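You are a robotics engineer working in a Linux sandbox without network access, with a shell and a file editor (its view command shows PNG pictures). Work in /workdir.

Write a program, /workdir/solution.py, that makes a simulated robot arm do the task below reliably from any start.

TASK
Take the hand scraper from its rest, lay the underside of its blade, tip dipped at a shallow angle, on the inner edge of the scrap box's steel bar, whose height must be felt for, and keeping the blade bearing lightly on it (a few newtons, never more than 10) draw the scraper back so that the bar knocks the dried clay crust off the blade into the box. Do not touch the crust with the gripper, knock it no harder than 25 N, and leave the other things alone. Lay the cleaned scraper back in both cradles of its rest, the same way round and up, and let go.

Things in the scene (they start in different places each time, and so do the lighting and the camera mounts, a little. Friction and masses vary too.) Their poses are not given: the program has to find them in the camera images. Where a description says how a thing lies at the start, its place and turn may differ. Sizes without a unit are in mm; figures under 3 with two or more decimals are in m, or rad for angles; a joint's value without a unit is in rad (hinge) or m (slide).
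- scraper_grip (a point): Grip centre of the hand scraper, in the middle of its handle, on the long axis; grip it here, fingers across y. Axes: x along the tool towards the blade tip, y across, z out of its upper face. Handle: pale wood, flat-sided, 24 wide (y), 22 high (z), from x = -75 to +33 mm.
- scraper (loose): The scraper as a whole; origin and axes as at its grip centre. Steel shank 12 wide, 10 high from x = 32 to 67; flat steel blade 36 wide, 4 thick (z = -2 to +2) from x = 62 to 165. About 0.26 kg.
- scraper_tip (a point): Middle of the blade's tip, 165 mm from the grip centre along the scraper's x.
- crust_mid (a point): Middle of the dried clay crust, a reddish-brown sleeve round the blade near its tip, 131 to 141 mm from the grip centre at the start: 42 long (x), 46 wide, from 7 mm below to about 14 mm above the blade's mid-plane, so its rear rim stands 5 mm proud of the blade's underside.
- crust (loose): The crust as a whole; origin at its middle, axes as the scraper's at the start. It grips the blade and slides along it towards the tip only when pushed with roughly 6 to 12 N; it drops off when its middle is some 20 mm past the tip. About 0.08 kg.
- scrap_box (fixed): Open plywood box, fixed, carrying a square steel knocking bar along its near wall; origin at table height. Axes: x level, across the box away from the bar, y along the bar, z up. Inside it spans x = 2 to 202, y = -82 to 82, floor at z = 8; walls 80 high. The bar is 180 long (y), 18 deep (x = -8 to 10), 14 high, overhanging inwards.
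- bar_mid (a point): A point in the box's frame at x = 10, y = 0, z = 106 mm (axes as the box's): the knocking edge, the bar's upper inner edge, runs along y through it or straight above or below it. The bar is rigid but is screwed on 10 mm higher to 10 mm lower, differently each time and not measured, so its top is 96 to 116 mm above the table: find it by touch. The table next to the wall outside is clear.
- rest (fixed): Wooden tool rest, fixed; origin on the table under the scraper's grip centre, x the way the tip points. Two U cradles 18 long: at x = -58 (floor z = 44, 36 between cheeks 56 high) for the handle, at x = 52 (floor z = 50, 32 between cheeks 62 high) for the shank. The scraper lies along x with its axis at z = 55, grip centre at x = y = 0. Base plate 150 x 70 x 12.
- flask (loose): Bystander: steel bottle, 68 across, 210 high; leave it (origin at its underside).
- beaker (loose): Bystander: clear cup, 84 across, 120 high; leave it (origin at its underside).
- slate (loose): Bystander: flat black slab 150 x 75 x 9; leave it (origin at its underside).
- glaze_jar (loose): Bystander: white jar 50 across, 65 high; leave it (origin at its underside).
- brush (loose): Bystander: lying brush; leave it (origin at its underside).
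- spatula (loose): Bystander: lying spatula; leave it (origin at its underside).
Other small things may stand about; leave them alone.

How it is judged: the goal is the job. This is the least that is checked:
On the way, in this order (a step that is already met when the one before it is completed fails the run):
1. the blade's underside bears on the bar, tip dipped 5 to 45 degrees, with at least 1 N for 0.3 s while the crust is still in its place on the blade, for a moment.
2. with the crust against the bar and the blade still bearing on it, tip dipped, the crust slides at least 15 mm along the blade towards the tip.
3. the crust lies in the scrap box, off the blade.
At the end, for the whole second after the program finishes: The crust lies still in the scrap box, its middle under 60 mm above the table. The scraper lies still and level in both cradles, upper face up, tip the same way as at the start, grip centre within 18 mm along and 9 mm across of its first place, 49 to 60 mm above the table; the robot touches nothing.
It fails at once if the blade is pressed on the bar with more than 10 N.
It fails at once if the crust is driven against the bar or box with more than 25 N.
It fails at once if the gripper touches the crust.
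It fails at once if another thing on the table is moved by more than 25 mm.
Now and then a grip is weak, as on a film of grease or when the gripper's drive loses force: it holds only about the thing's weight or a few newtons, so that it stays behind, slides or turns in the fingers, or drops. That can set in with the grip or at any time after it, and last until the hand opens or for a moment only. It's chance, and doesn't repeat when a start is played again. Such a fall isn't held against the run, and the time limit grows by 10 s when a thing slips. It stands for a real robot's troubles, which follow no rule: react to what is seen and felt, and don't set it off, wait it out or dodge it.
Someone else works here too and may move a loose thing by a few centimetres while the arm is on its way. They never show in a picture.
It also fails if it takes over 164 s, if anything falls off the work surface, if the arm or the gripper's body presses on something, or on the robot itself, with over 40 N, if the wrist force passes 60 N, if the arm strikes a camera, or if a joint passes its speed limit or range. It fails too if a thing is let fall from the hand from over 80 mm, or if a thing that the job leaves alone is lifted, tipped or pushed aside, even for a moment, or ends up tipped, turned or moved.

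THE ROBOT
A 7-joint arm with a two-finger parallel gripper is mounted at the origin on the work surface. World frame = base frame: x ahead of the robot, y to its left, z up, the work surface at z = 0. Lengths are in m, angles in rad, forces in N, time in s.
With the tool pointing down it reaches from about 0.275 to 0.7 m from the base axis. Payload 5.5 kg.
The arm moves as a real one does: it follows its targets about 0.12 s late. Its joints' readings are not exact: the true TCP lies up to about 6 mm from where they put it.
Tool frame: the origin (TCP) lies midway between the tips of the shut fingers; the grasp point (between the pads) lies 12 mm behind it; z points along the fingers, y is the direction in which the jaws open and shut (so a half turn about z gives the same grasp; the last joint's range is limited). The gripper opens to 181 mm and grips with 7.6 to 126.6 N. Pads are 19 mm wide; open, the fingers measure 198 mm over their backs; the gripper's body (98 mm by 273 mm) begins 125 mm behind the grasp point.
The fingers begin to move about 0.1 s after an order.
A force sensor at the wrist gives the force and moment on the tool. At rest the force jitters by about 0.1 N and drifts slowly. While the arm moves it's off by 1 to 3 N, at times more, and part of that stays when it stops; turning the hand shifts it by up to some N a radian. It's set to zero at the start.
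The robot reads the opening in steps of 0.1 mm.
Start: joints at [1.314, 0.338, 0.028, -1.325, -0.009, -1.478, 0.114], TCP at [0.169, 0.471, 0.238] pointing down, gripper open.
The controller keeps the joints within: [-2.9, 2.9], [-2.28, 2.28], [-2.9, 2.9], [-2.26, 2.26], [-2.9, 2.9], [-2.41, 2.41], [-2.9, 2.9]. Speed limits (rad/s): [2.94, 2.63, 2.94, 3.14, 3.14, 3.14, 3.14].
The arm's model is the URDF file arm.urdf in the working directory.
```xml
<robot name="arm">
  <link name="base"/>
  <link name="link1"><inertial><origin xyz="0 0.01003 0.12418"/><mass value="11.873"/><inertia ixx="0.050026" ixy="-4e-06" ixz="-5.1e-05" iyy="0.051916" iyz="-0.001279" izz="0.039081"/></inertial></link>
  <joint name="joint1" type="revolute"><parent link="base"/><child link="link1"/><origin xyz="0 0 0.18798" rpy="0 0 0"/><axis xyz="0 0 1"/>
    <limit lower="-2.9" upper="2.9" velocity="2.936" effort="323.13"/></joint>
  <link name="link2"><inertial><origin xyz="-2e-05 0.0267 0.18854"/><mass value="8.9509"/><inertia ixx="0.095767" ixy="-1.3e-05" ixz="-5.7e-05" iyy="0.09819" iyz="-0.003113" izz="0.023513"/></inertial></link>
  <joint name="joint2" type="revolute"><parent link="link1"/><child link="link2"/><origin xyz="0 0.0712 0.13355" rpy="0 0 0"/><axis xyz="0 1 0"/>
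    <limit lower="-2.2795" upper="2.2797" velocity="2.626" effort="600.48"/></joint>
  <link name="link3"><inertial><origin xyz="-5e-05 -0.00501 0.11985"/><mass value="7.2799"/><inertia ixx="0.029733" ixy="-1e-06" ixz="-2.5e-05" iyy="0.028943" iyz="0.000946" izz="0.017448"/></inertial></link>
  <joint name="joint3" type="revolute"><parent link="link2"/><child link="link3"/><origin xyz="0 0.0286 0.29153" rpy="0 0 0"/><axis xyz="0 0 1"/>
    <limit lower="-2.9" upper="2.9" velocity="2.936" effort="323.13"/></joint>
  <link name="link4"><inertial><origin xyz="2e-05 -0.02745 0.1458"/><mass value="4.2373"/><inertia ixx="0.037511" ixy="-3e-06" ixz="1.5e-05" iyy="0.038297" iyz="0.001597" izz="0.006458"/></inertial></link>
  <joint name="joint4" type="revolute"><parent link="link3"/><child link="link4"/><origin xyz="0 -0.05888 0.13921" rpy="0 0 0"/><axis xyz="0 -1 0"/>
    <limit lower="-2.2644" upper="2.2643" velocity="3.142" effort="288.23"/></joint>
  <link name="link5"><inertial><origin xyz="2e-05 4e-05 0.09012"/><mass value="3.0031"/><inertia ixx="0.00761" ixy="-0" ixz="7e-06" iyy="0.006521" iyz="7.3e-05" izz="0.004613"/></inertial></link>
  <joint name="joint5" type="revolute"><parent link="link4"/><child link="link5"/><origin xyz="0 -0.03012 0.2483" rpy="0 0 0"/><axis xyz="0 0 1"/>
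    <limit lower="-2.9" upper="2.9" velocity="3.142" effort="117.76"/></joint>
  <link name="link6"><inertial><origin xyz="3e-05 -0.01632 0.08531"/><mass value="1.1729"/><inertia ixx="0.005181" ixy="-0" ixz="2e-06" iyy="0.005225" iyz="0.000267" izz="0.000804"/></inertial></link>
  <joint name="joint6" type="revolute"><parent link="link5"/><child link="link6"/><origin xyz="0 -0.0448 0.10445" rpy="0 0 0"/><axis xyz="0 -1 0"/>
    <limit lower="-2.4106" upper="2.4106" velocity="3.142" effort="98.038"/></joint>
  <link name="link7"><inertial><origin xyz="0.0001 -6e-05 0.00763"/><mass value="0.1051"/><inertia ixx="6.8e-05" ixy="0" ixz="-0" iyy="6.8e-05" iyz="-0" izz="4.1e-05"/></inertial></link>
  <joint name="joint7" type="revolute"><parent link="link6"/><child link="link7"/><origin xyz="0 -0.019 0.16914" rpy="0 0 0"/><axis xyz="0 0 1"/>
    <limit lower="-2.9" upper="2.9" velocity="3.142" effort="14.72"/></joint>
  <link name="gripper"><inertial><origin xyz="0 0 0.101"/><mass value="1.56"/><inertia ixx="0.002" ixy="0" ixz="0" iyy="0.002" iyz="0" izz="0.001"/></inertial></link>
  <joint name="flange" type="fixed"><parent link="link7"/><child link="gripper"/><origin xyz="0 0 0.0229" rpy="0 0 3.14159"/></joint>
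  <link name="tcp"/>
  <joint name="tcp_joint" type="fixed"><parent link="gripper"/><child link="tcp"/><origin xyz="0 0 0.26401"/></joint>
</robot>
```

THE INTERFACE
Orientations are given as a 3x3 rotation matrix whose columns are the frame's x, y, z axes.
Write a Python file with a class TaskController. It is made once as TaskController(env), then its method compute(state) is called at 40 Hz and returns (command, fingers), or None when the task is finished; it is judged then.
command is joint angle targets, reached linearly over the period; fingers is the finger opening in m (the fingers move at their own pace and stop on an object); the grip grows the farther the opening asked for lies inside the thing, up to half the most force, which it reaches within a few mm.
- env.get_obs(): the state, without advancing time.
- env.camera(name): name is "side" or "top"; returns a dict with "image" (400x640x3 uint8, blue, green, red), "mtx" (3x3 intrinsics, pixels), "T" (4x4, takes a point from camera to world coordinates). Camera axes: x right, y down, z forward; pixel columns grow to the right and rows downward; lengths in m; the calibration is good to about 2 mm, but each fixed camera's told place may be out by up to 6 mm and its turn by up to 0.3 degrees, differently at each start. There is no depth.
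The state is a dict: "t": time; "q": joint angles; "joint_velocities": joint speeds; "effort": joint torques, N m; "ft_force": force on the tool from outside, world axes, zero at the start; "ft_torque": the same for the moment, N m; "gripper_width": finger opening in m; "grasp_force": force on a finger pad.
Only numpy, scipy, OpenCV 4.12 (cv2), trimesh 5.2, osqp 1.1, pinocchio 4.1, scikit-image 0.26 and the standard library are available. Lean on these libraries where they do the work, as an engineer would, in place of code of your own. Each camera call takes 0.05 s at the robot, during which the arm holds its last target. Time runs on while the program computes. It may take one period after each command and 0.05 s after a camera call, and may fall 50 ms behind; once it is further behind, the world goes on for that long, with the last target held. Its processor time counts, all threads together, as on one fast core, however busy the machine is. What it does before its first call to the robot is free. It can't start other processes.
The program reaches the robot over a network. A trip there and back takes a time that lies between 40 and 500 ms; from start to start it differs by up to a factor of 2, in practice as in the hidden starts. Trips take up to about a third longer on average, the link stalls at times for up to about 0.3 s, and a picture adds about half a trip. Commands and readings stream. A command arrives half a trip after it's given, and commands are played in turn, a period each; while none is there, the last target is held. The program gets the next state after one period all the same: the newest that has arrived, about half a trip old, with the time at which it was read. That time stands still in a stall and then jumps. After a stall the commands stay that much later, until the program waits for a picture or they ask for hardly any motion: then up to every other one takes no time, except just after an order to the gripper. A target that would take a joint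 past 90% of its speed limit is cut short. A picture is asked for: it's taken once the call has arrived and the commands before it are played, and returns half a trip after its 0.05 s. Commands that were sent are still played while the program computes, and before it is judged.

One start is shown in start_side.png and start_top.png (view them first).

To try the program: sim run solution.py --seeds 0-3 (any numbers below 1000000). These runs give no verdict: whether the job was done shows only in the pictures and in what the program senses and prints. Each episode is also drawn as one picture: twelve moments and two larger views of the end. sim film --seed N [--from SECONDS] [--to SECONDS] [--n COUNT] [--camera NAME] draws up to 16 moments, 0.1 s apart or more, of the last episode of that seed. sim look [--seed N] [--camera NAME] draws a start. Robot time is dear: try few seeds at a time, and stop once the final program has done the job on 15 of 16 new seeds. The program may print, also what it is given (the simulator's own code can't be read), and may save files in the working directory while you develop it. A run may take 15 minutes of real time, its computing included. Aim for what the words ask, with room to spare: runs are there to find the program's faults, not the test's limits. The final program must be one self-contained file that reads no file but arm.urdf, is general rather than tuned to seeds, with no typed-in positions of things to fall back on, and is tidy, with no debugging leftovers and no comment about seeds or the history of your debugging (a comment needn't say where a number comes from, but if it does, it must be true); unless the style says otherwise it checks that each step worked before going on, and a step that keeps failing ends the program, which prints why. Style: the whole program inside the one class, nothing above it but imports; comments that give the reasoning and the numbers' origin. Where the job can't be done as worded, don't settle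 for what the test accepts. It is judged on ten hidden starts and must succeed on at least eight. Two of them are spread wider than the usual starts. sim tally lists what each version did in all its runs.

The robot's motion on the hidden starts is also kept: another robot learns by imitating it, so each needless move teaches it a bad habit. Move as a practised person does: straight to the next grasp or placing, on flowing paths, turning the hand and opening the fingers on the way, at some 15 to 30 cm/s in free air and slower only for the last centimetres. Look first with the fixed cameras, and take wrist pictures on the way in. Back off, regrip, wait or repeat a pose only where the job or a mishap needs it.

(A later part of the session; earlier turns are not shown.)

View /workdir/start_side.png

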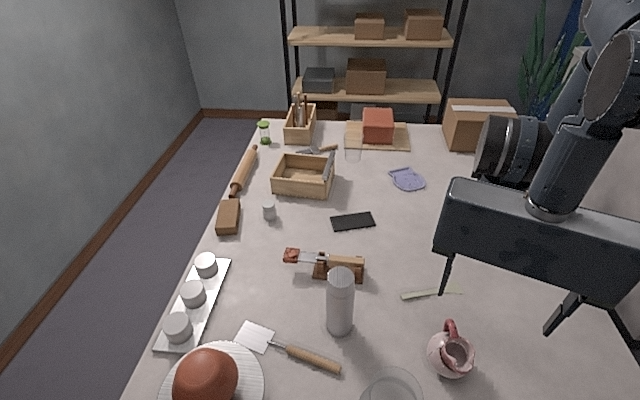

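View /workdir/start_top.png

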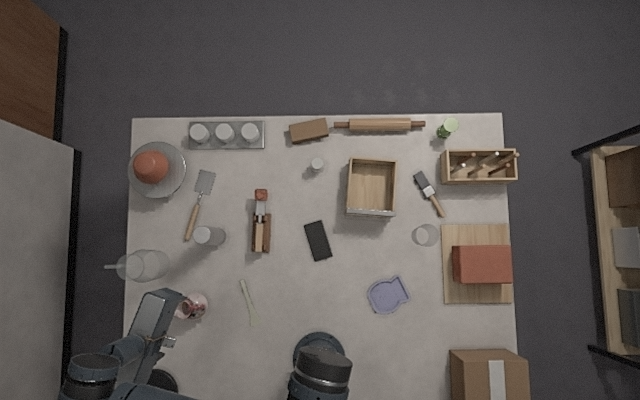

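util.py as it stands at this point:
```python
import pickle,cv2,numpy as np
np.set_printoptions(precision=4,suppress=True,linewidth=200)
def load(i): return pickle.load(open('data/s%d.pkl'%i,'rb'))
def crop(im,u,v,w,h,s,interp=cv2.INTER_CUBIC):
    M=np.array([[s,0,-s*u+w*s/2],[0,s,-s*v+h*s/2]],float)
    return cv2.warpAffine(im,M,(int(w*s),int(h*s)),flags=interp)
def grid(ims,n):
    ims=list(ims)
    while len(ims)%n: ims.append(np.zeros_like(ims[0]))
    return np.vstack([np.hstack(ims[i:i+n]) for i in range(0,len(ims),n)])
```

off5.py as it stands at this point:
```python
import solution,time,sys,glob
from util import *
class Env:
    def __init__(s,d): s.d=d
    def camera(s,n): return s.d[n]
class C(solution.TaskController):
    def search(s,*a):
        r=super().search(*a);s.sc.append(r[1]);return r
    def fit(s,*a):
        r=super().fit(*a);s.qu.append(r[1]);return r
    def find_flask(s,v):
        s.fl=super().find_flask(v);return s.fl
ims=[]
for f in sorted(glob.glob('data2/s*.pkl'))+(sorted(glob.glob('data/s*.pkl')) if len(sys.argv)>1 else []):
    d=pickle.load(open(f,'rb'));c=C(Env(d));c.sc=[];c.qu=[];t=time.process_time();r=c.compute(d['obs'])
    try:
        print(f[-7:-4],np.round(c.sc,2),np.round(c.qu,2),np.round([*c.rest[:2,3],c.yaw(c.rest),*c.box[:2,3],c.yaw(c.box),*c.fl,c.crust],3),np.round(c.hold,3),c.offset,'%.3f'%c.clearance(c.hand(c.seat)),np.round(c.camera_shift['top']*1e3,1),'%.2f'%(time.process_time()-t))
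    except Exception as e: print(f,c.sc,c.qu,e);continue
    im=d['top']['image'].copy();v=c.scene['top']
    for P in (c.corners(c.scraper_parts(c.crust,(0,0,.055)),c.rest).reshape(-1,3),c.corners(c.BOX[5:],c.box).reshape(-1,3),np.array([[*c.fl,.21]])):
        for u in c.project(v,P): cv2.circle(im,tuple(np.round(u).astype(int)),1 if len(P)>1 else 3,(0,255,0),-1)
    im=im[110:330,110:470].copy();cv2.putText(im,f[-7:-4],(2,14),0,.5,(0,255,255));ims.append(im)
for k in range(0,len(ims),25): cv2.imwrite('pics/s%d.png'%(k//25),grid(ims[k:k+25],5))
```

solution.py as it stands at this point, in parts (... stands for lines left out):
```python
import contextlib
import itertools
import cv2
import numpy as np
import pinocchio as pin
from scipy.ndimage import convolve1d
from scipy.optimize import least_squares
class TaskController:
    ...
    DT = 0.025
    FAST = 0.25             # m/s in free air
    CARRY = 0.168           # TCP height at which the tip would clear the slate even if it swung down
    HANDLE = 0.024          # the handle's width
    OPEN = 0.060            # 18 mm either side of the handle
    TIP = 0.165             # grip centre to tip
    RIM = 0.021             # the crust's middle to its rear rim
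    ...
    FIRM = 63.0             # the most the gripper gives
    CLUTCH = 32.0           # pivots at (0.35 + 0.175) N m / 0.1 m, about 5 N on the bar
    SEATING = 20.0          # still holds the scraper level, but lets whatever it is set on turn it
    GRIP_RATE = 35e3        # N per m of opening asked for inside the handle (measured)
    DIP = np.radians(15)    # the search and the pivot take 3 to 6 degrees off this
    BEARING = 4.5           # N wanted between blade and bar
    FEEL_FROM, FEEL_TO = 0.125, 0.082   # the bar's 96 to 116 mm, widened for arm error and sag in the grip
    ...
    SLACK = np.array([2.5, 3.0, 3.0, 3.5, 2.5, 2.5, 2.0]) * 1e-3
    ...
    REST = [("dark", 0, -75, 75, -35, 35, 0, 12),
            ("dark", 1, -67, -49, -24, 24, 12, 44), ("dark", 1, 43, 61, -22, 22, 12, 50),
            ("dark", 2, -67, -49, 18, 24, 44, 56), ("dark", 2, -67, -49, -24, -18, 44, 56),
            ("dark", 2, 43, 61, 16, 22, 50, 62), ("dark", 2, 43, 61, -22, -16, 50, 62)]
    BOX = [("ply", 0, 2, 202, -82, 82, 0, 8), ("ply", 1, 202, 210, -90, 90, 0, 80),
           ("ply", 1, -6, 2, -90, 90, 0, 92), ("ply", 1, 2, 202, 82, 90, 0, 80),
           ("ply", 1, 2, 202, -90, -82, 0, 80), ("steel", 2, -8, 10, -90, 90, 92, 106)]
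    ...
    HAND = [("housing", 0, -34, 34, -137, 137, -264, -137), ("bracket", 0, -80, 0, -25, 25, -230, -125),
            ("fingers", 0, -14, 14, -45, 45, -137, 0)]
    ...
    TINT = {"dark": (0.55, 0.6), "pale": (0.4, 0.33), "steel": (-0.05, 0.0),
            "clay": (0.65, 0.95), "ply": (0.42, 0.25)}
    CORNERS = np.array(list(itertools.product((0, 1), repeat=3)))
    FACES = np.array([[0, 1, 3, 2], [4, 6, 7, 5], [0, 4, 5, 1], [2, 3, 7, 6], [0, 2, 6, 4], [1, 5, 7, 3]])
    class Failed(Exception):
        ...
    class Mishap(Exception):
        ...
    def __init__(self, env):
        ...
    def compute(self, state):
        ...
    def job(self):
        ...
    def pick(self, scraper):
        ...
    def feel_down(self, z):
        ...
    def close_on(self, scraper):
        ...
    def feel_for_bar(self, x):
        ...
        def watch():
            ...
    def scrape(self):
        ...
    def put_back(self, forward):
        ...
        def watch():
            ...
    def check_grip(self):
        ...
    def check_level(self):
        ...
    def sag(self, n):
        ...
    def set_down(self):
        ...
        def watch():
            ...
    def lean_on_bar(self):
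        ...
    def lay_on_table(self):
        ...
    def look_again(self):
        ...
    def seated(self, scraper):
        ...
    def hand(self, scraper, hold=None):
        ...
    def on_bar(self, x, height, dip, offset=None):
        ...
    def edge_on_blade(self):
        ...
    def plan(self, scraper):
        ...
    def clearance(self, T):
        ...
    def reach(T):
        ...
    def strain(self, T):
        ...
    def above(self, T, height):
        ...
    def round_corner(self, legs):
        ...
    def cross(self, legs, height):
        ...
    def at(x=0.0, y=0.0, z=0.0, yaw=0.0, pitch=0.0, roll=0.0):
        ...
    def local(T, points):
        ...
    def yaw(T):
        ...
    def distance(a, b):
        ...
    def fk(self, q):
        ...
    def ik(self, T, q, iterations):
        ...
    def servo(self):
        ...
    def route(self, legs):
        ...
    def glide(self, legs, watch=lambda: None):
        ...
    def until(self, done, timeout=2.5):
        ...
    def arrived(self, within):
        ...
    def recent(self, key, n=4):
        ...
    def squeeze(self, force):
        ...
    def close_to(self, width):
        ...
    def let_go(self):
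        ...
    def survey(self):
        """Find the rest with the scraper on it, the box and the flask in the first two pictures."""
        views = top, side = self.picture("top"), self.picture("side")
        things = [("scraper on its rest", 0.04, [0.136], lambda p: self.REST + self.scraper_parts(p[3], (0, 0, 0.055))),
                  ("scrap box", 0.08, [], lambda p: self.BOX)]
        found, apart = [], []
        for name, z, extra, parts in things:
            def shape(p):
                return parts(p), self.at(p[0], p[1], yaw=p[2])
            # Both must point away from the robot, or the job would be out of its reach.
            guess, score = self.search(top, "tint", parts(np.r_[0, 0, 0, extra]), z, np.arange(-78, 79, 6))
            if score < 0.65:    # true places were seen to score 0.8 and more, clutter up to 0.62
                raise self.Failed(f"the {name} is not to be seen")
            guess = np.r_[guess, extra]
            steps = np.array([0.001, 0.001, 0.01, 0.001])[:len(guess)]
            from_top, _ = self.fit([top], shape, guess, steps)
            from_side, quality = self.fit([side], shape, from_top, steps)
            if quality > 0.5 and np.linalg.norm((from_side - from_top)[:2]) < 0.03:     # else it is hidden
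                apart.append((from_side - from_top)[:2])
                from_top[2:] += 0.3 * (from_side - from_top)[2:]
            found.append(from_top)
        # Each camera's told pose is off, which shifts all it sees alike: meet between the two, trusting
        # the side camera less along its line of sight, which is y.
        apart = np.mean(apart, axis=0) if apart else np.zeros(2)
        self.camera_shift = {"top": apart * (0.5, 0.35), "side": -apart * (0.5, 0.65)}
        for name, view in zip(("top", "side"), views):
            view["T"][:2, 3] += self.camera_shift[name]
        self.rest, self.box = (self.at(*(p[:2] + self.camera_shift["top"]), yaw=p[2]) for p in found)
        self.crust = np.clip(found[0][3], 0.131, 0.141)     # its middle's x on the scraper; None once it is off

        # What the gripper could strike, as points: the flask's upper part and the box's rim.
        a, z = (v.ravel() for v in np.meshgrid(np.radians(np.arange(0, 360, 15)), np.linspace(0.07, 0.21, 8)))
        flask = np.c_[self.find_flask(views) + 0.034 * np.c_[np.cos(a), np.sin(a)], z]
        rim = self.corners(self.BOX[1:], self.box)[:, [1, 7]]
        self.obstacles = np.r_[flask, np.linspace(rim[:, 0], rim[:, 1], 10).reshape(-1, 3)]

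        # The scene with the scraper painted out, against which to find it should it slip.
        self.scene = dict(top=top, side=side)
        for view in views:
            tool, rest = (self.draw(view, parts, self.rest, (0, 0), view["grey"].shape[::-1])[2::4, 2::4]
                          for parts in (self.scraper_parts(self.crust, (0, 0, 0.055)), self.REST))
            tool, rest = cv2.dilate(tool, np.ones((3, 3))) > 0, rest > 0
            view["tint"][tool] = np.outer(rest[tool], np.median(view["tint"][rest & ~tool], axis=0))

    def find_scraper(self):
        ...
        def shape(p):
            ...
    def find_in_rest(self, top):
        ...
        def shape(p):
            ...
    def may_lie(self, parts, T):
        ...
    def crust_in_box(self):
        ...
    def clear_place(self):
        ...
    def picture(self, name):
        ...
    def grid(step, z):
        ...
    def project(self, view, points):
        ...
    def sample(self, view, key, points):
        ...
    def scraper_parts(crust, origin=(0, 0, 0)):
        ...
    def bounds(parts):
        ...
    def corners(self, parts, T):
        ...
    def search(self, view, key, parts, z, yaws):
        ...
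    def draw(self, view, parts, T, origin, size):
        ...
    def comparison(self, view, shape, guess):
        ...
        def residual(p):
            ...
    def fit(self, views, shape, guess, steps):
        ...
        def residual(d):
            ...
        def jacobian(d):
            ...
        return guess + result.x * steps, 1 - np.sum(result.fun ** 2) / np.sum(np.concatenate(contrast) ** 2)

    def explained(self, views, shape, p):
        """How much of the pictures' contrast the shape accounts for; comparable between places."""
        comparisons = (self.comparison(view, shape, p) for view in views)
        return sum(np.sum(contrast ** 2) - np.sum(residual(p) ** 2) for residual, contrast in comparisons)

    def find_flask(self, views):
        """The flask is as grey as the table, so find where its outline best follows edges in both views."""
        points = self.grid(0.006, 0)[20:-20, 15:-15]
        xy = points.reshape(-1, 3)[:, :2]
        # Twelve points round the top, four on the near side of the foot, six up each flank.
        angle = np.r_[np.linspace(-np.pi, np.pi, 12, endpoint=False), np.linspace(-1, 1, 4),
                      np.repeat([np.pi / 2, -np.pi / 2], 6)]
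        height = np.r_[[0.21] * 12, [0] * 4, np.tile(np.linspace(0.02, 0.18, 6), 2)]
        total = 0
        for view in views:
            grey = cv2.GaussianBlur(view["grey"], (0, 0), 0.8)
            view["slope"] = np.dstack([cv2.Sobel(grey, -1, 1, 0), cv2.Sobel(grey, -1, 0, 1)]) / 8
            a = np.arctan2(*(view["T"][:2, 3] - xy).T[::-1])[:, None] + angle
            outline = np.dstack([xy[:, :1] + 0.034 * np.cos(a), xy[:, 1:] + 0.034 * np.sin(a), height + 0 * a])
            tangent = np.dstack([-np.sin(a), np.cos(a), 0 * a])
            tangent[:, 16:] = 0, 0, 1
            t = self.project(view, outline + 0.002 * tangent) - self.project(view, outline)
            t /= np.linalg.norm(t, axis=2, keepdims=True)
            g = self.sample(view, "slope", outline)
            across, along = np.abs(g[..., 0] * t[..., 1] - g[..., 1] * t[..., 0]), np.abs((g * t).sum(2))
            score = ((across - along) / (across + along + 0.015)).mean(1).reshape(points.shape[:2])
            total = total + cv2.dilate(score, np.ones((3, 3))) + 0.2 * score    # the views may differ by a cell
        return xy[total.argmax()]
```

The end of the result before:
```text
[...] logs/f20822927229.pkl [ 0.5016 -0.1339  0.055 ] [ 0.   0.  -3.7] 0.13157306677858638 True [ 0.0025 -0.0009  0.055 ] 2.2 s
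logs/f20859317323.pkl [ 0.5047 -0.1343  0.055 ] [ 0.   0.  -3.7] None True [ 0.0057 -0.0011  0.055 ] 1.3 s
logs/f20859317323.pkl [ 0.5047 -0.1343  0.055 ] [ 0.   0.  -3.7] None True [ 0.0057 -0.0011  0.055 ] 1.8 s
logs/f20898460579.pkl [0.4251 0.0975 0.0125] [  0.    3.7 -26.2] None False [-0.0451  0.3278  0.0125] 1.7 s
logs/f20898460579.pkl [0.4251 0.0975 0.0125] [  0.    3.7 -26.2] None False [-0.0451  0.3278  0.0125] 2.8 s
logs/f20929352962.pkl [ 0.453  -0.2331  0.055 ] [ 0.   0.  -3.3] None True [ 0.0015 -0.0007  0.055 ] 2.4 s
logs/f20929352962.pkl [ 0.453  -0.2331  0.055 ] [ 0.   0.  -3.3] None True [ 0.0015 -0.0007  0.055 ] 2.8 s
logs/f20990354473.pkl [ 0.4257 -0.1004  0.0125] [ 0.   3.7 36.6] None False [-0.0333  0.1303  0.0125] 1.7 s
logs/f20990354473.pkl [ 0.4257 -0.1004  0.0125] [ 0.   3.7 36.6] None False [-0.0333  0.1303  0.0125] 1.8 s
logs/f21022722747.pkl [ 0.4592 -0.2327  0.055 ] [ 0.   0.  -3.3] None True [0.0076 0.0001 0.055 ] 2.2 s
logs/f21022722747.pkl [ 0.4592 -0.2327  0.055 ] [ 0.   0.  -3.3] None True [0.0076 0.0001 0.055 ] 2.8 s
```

```bash
cd /workdir && python - <<'EOF'
from util import *
ims=[]
for k in(307,312):
    d=pickle.load(open(f'data2/s{k}.pkl','rb'));ims+=[cv2.resize(d[n]['image'],None,fx=1.4,fy=1.4) for n in('top','side')]
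cv2.imwrite('pics/z.png',grid(ims,2))
EOF
```

View /workdir/pics/z.png

View /workdir/pics/s0.png

View /workdir/pics/s1.png

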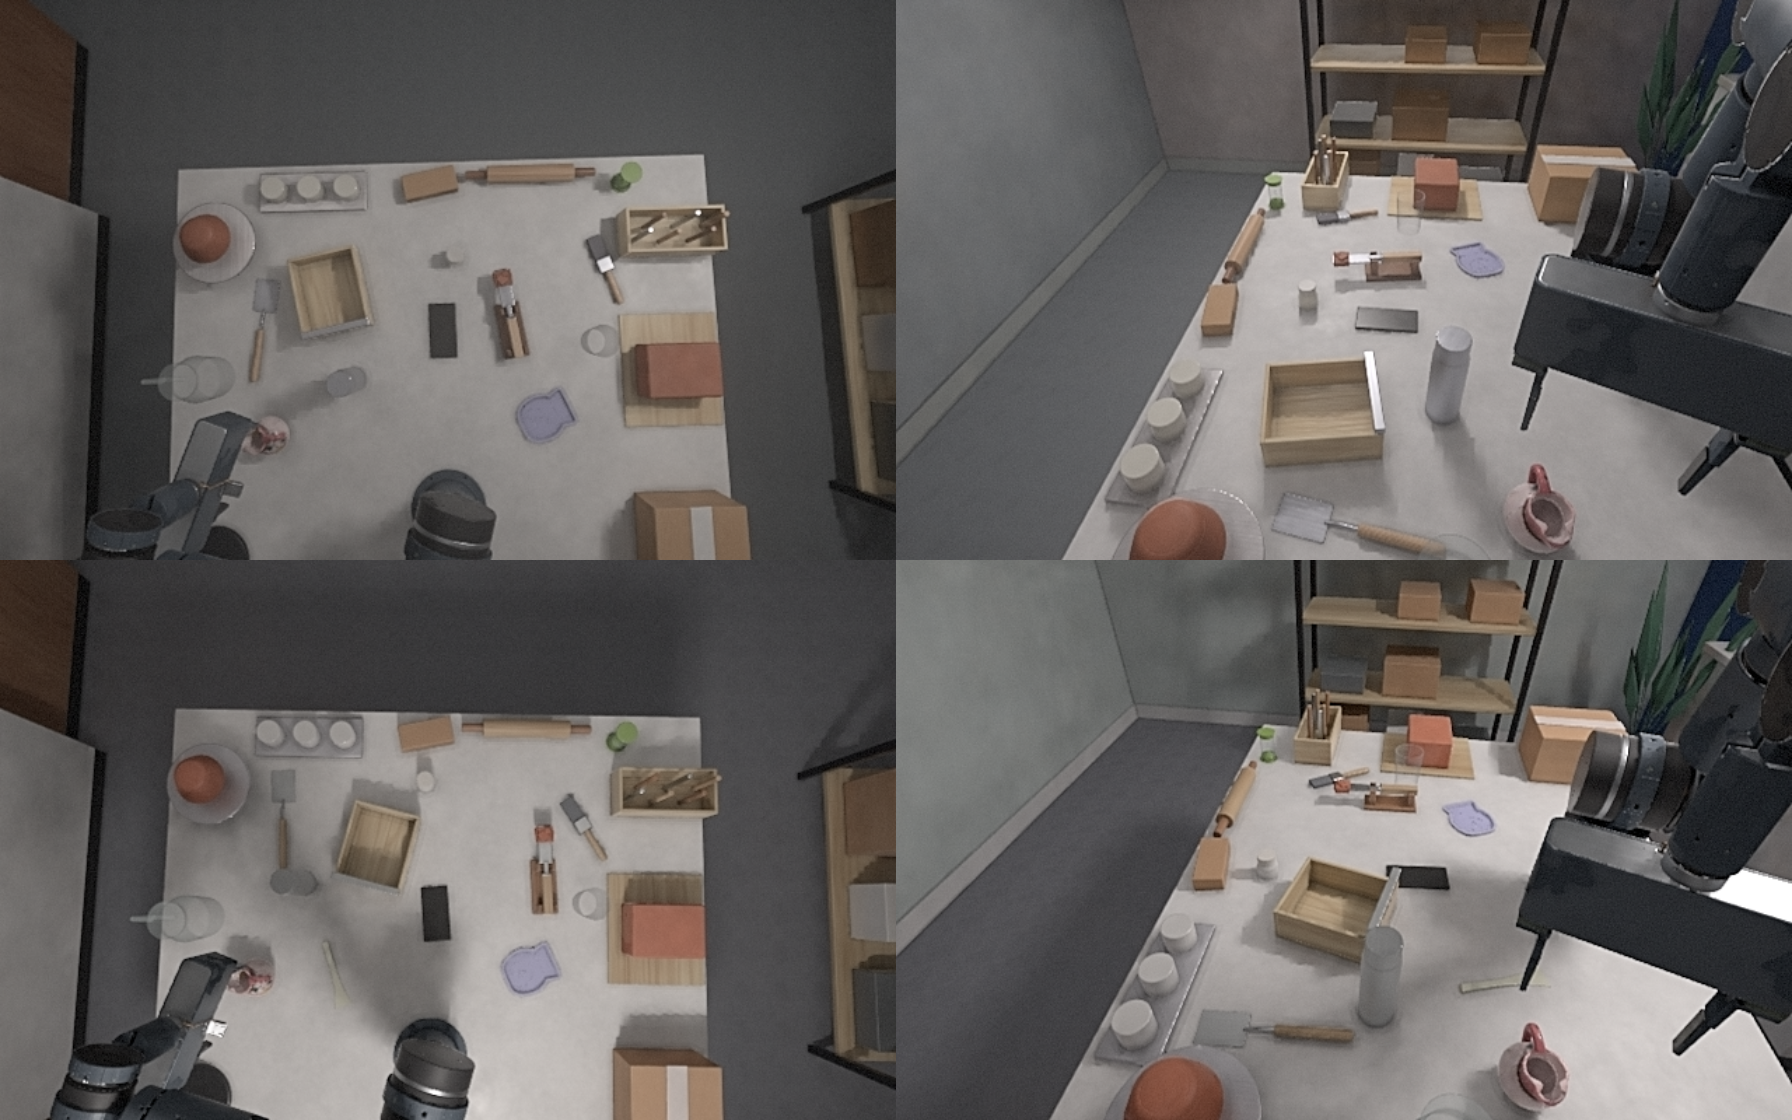

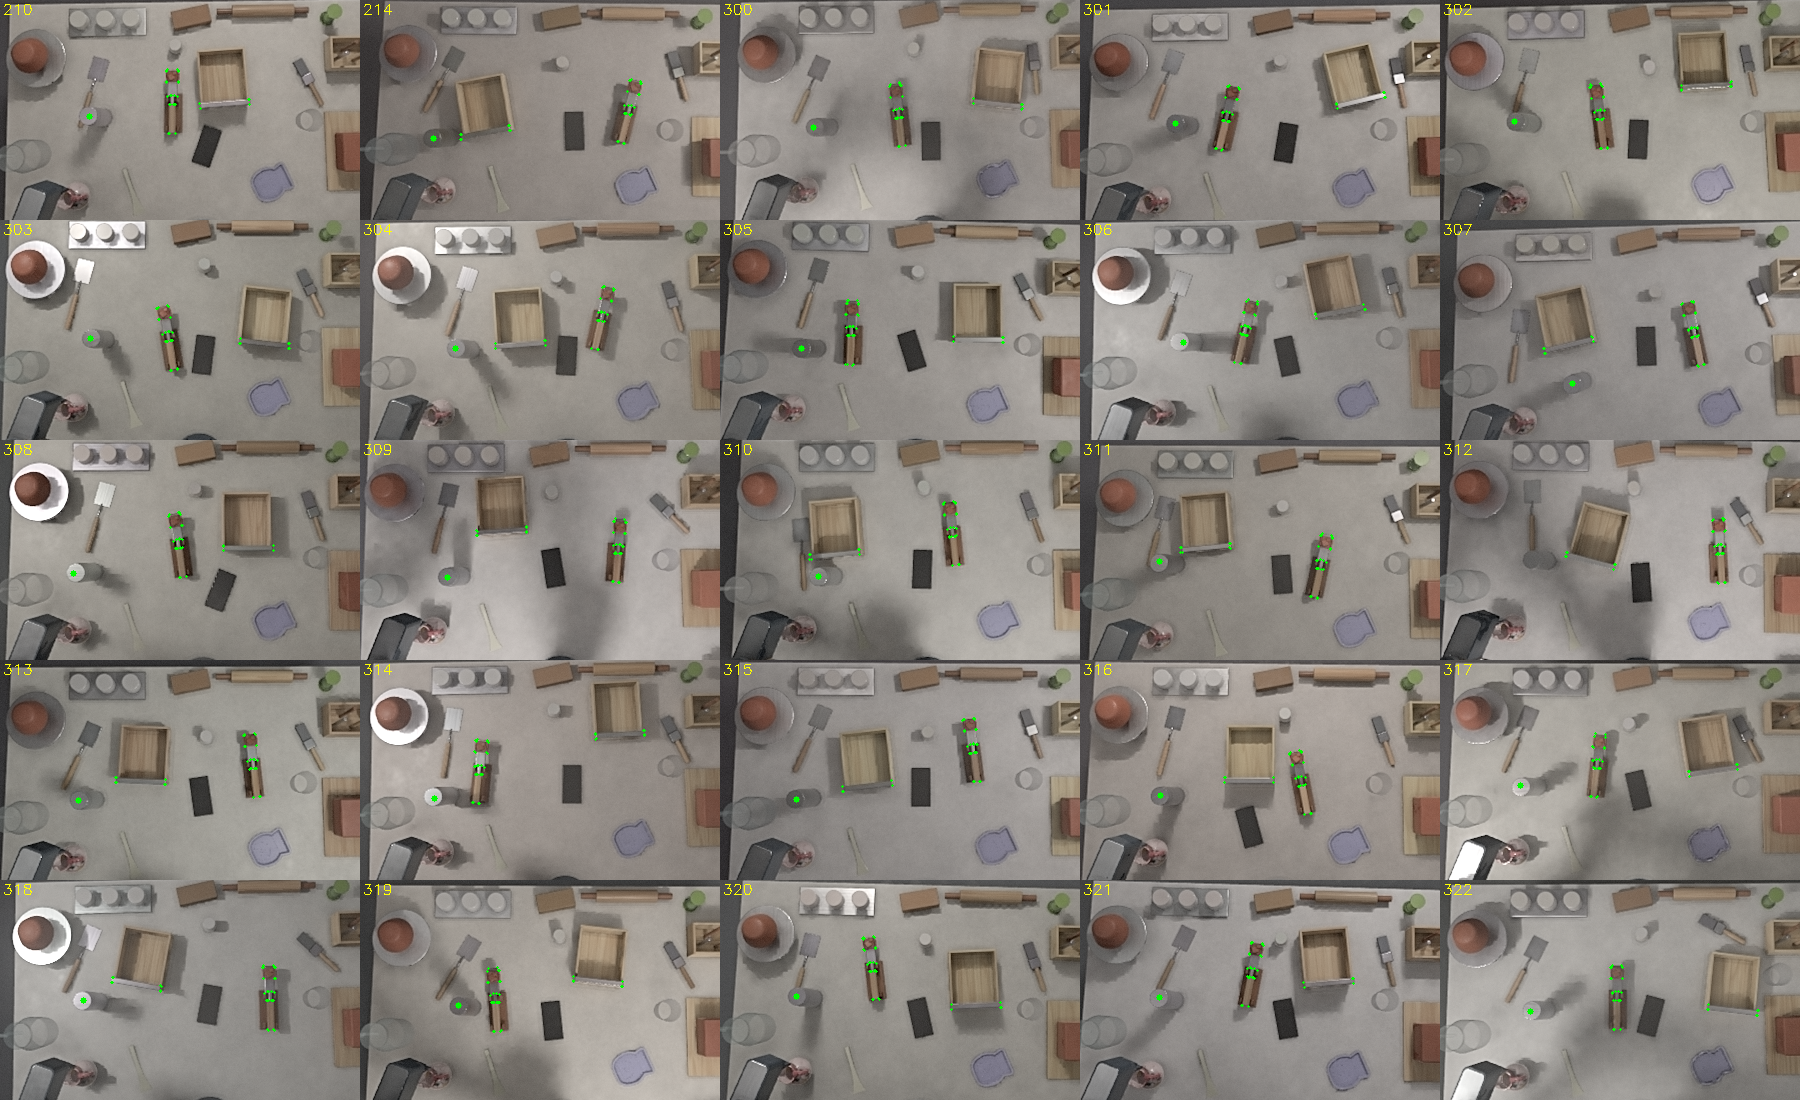

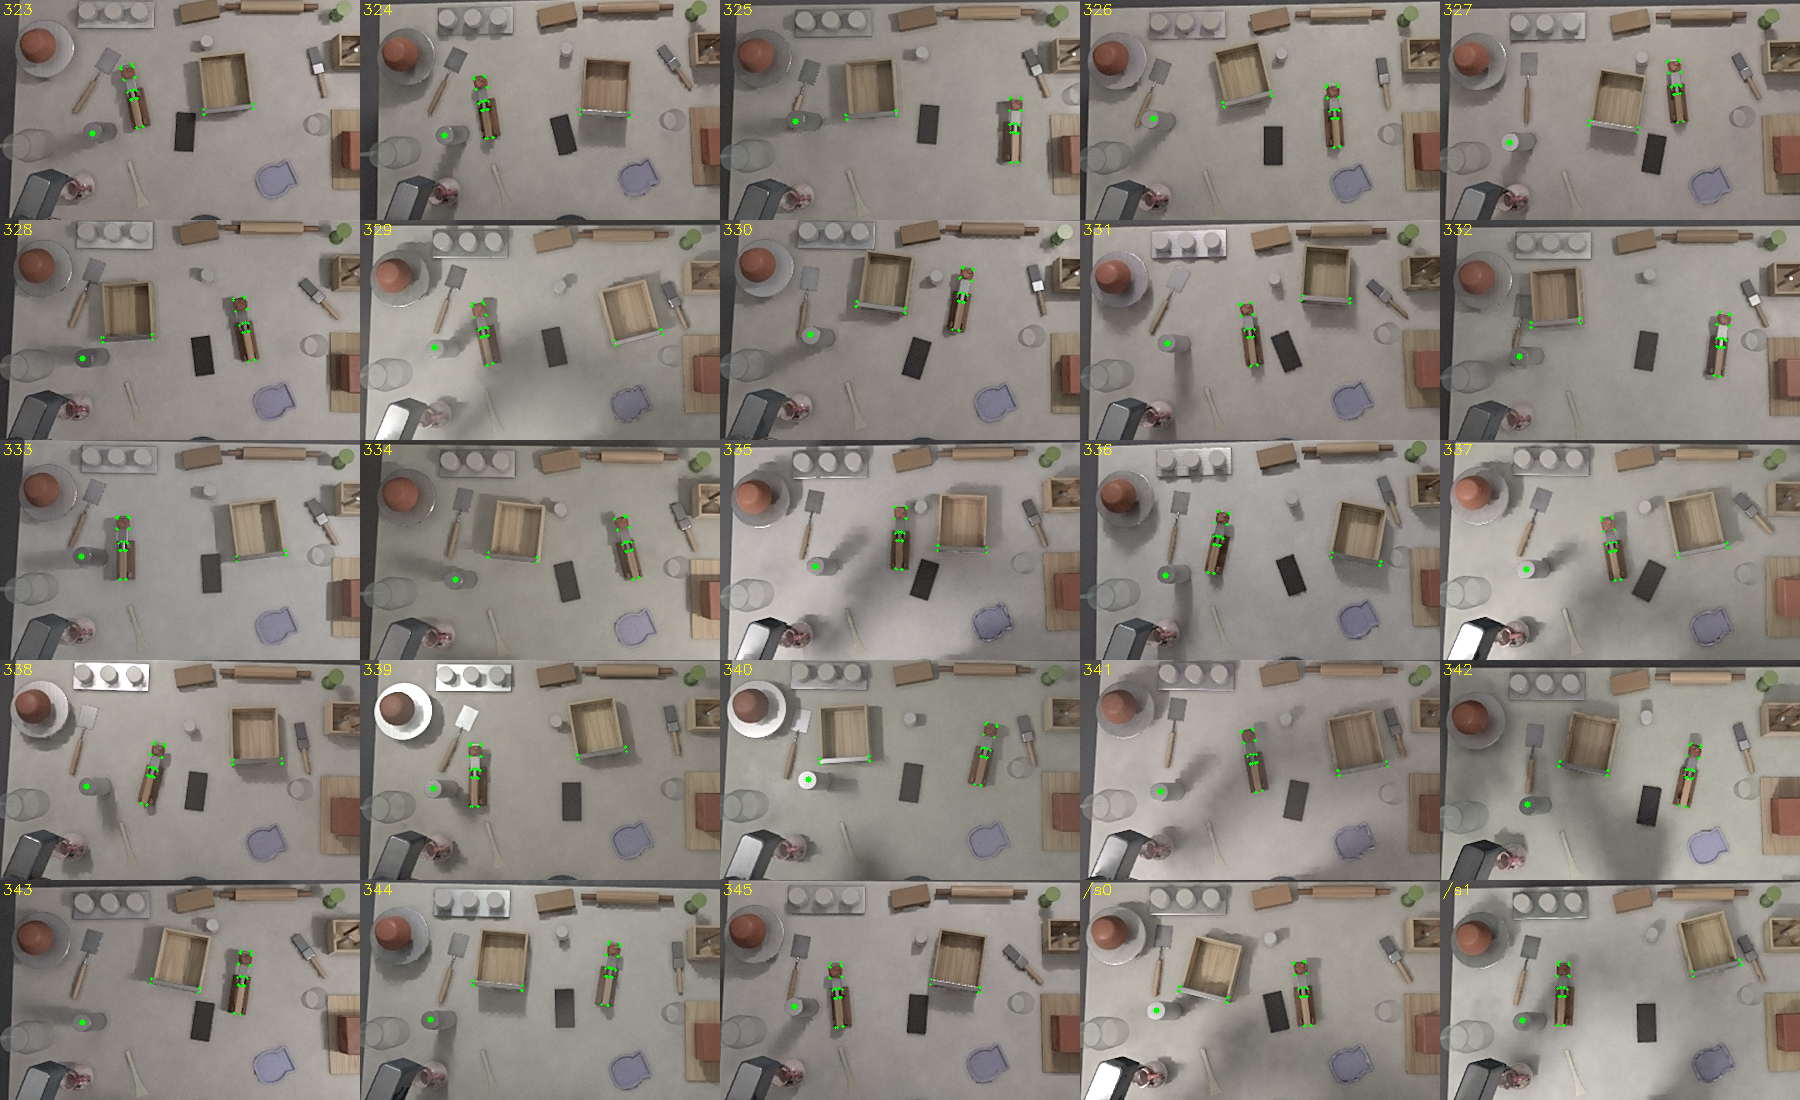

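```bash
cd /workdir && cat > off7.py <<'EOF'
import solution,glob,inspect,textwrap
from util import *
class Env:
    def __init__(s,d): s.d=d
    def camera(s,n): return s.d[n]
src=textwrap.dedent(inspect.getsource(solution.TaskController.find_flask)).replace('return xy[total.argmax()]','return xy,total.ravel()').replace('0.015','FL')
R={}
for f in sorted(glob.glob('data2/s*.pkl'))+sorted(glob.glob('data/s*.pkl')):
    d=pickle.load(open(f,'rb'));c=solution.TaskController(Env(d));V=c.picture('top'),c.picture('side')
    for FL in(.015,.008):
        g=dict(np=np,cv2=cv2,FL=FL);exec(src,g);xy,T=g['find_flask'](c,V)
        axis=np.dstack([xy[:,:1]+np.zeros(5),xy[:,1:]+np.zeros(5),np.linspace(.03,.2,5)+0*xy[:,:1]])
        col=sum(np.linalg.norm(c.sample(v,'tint',axis)[...,:2],axis=2).mean(1) for v in V)
        for w in(0,.5,1,2):
            S=T-w*col;inner=(xy[:,1]>.2)&(xy[:,1]<.48)&(xy[:,0]>.3)&(xy[:,0]<.55);i=np.where(inner,S,-9).argmax();far=np.linalg.norm(xy-xy[i],axis=1)>.04
            R.setdefault((FL,w),[]).append((S[i],S[far].max(),col[i]))
for k,v in R.items():
    v=np.array(v);print(k,'true min %.2f med %.2f; false max %.2f; col %.2f gap'%(v[:,0].min(),np.median(v[:,0]),v[:,1].max(),v[:,2].max()),np.sort(v[:,0]-v[:,1])[:8].round(2))
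EOF
python off7.py
```

```text
(0.015, 0) true min 0.68 med 1.05; false max 0.89; col 0.16 gap [-0.17  0.14  0.15  0.16  0.17  0.17  0.2   0.2 ]
(0.015, 0.5) true min 0.64 med 1.01; false max 0.76; col 0.16 gap [0.05 0.17 0.23 0.23 0.24 0.28 0.3  0.31]
(0.015, 1) true min 0.60 med 0.97; false max 0.76; col 0.16 gap [0.05 0.2  0.21 0.21 0.22 0.26 0.26 0.29]
(0.015, 2) true min 0.52 med 0.88; false max 0.75; col 0.16 gap [0.01 0.17 0.18 0.18 0.18 0.19 0.2  0.21]
(0.008, 0) true min 0.76 med 1.17; false max 0.97; col 0.16 gap [-0.15  0.13  0.15  0.17  0.18  0.19  0.23  0.23]
(0.008, 0.5) true min 0.72 med 1.12; false max 0.82; col 0.16 gap [0.09 0.2  0.22 0.25 0.28 0.31 0.32 0.35]
(0.008, 1) true min 0.68 med 1.07; false max 0.81; col 0.16 gap [0.1  0.21 0.22 0.24 0.26 0.3  0.32 0.35]
(0.008, 2) true min 0.61 med 0.98; false max 0.80; col 0.16 gap [0.07 0.19 0.2  0.21 0.22 0.24 0.24 0.27]
```

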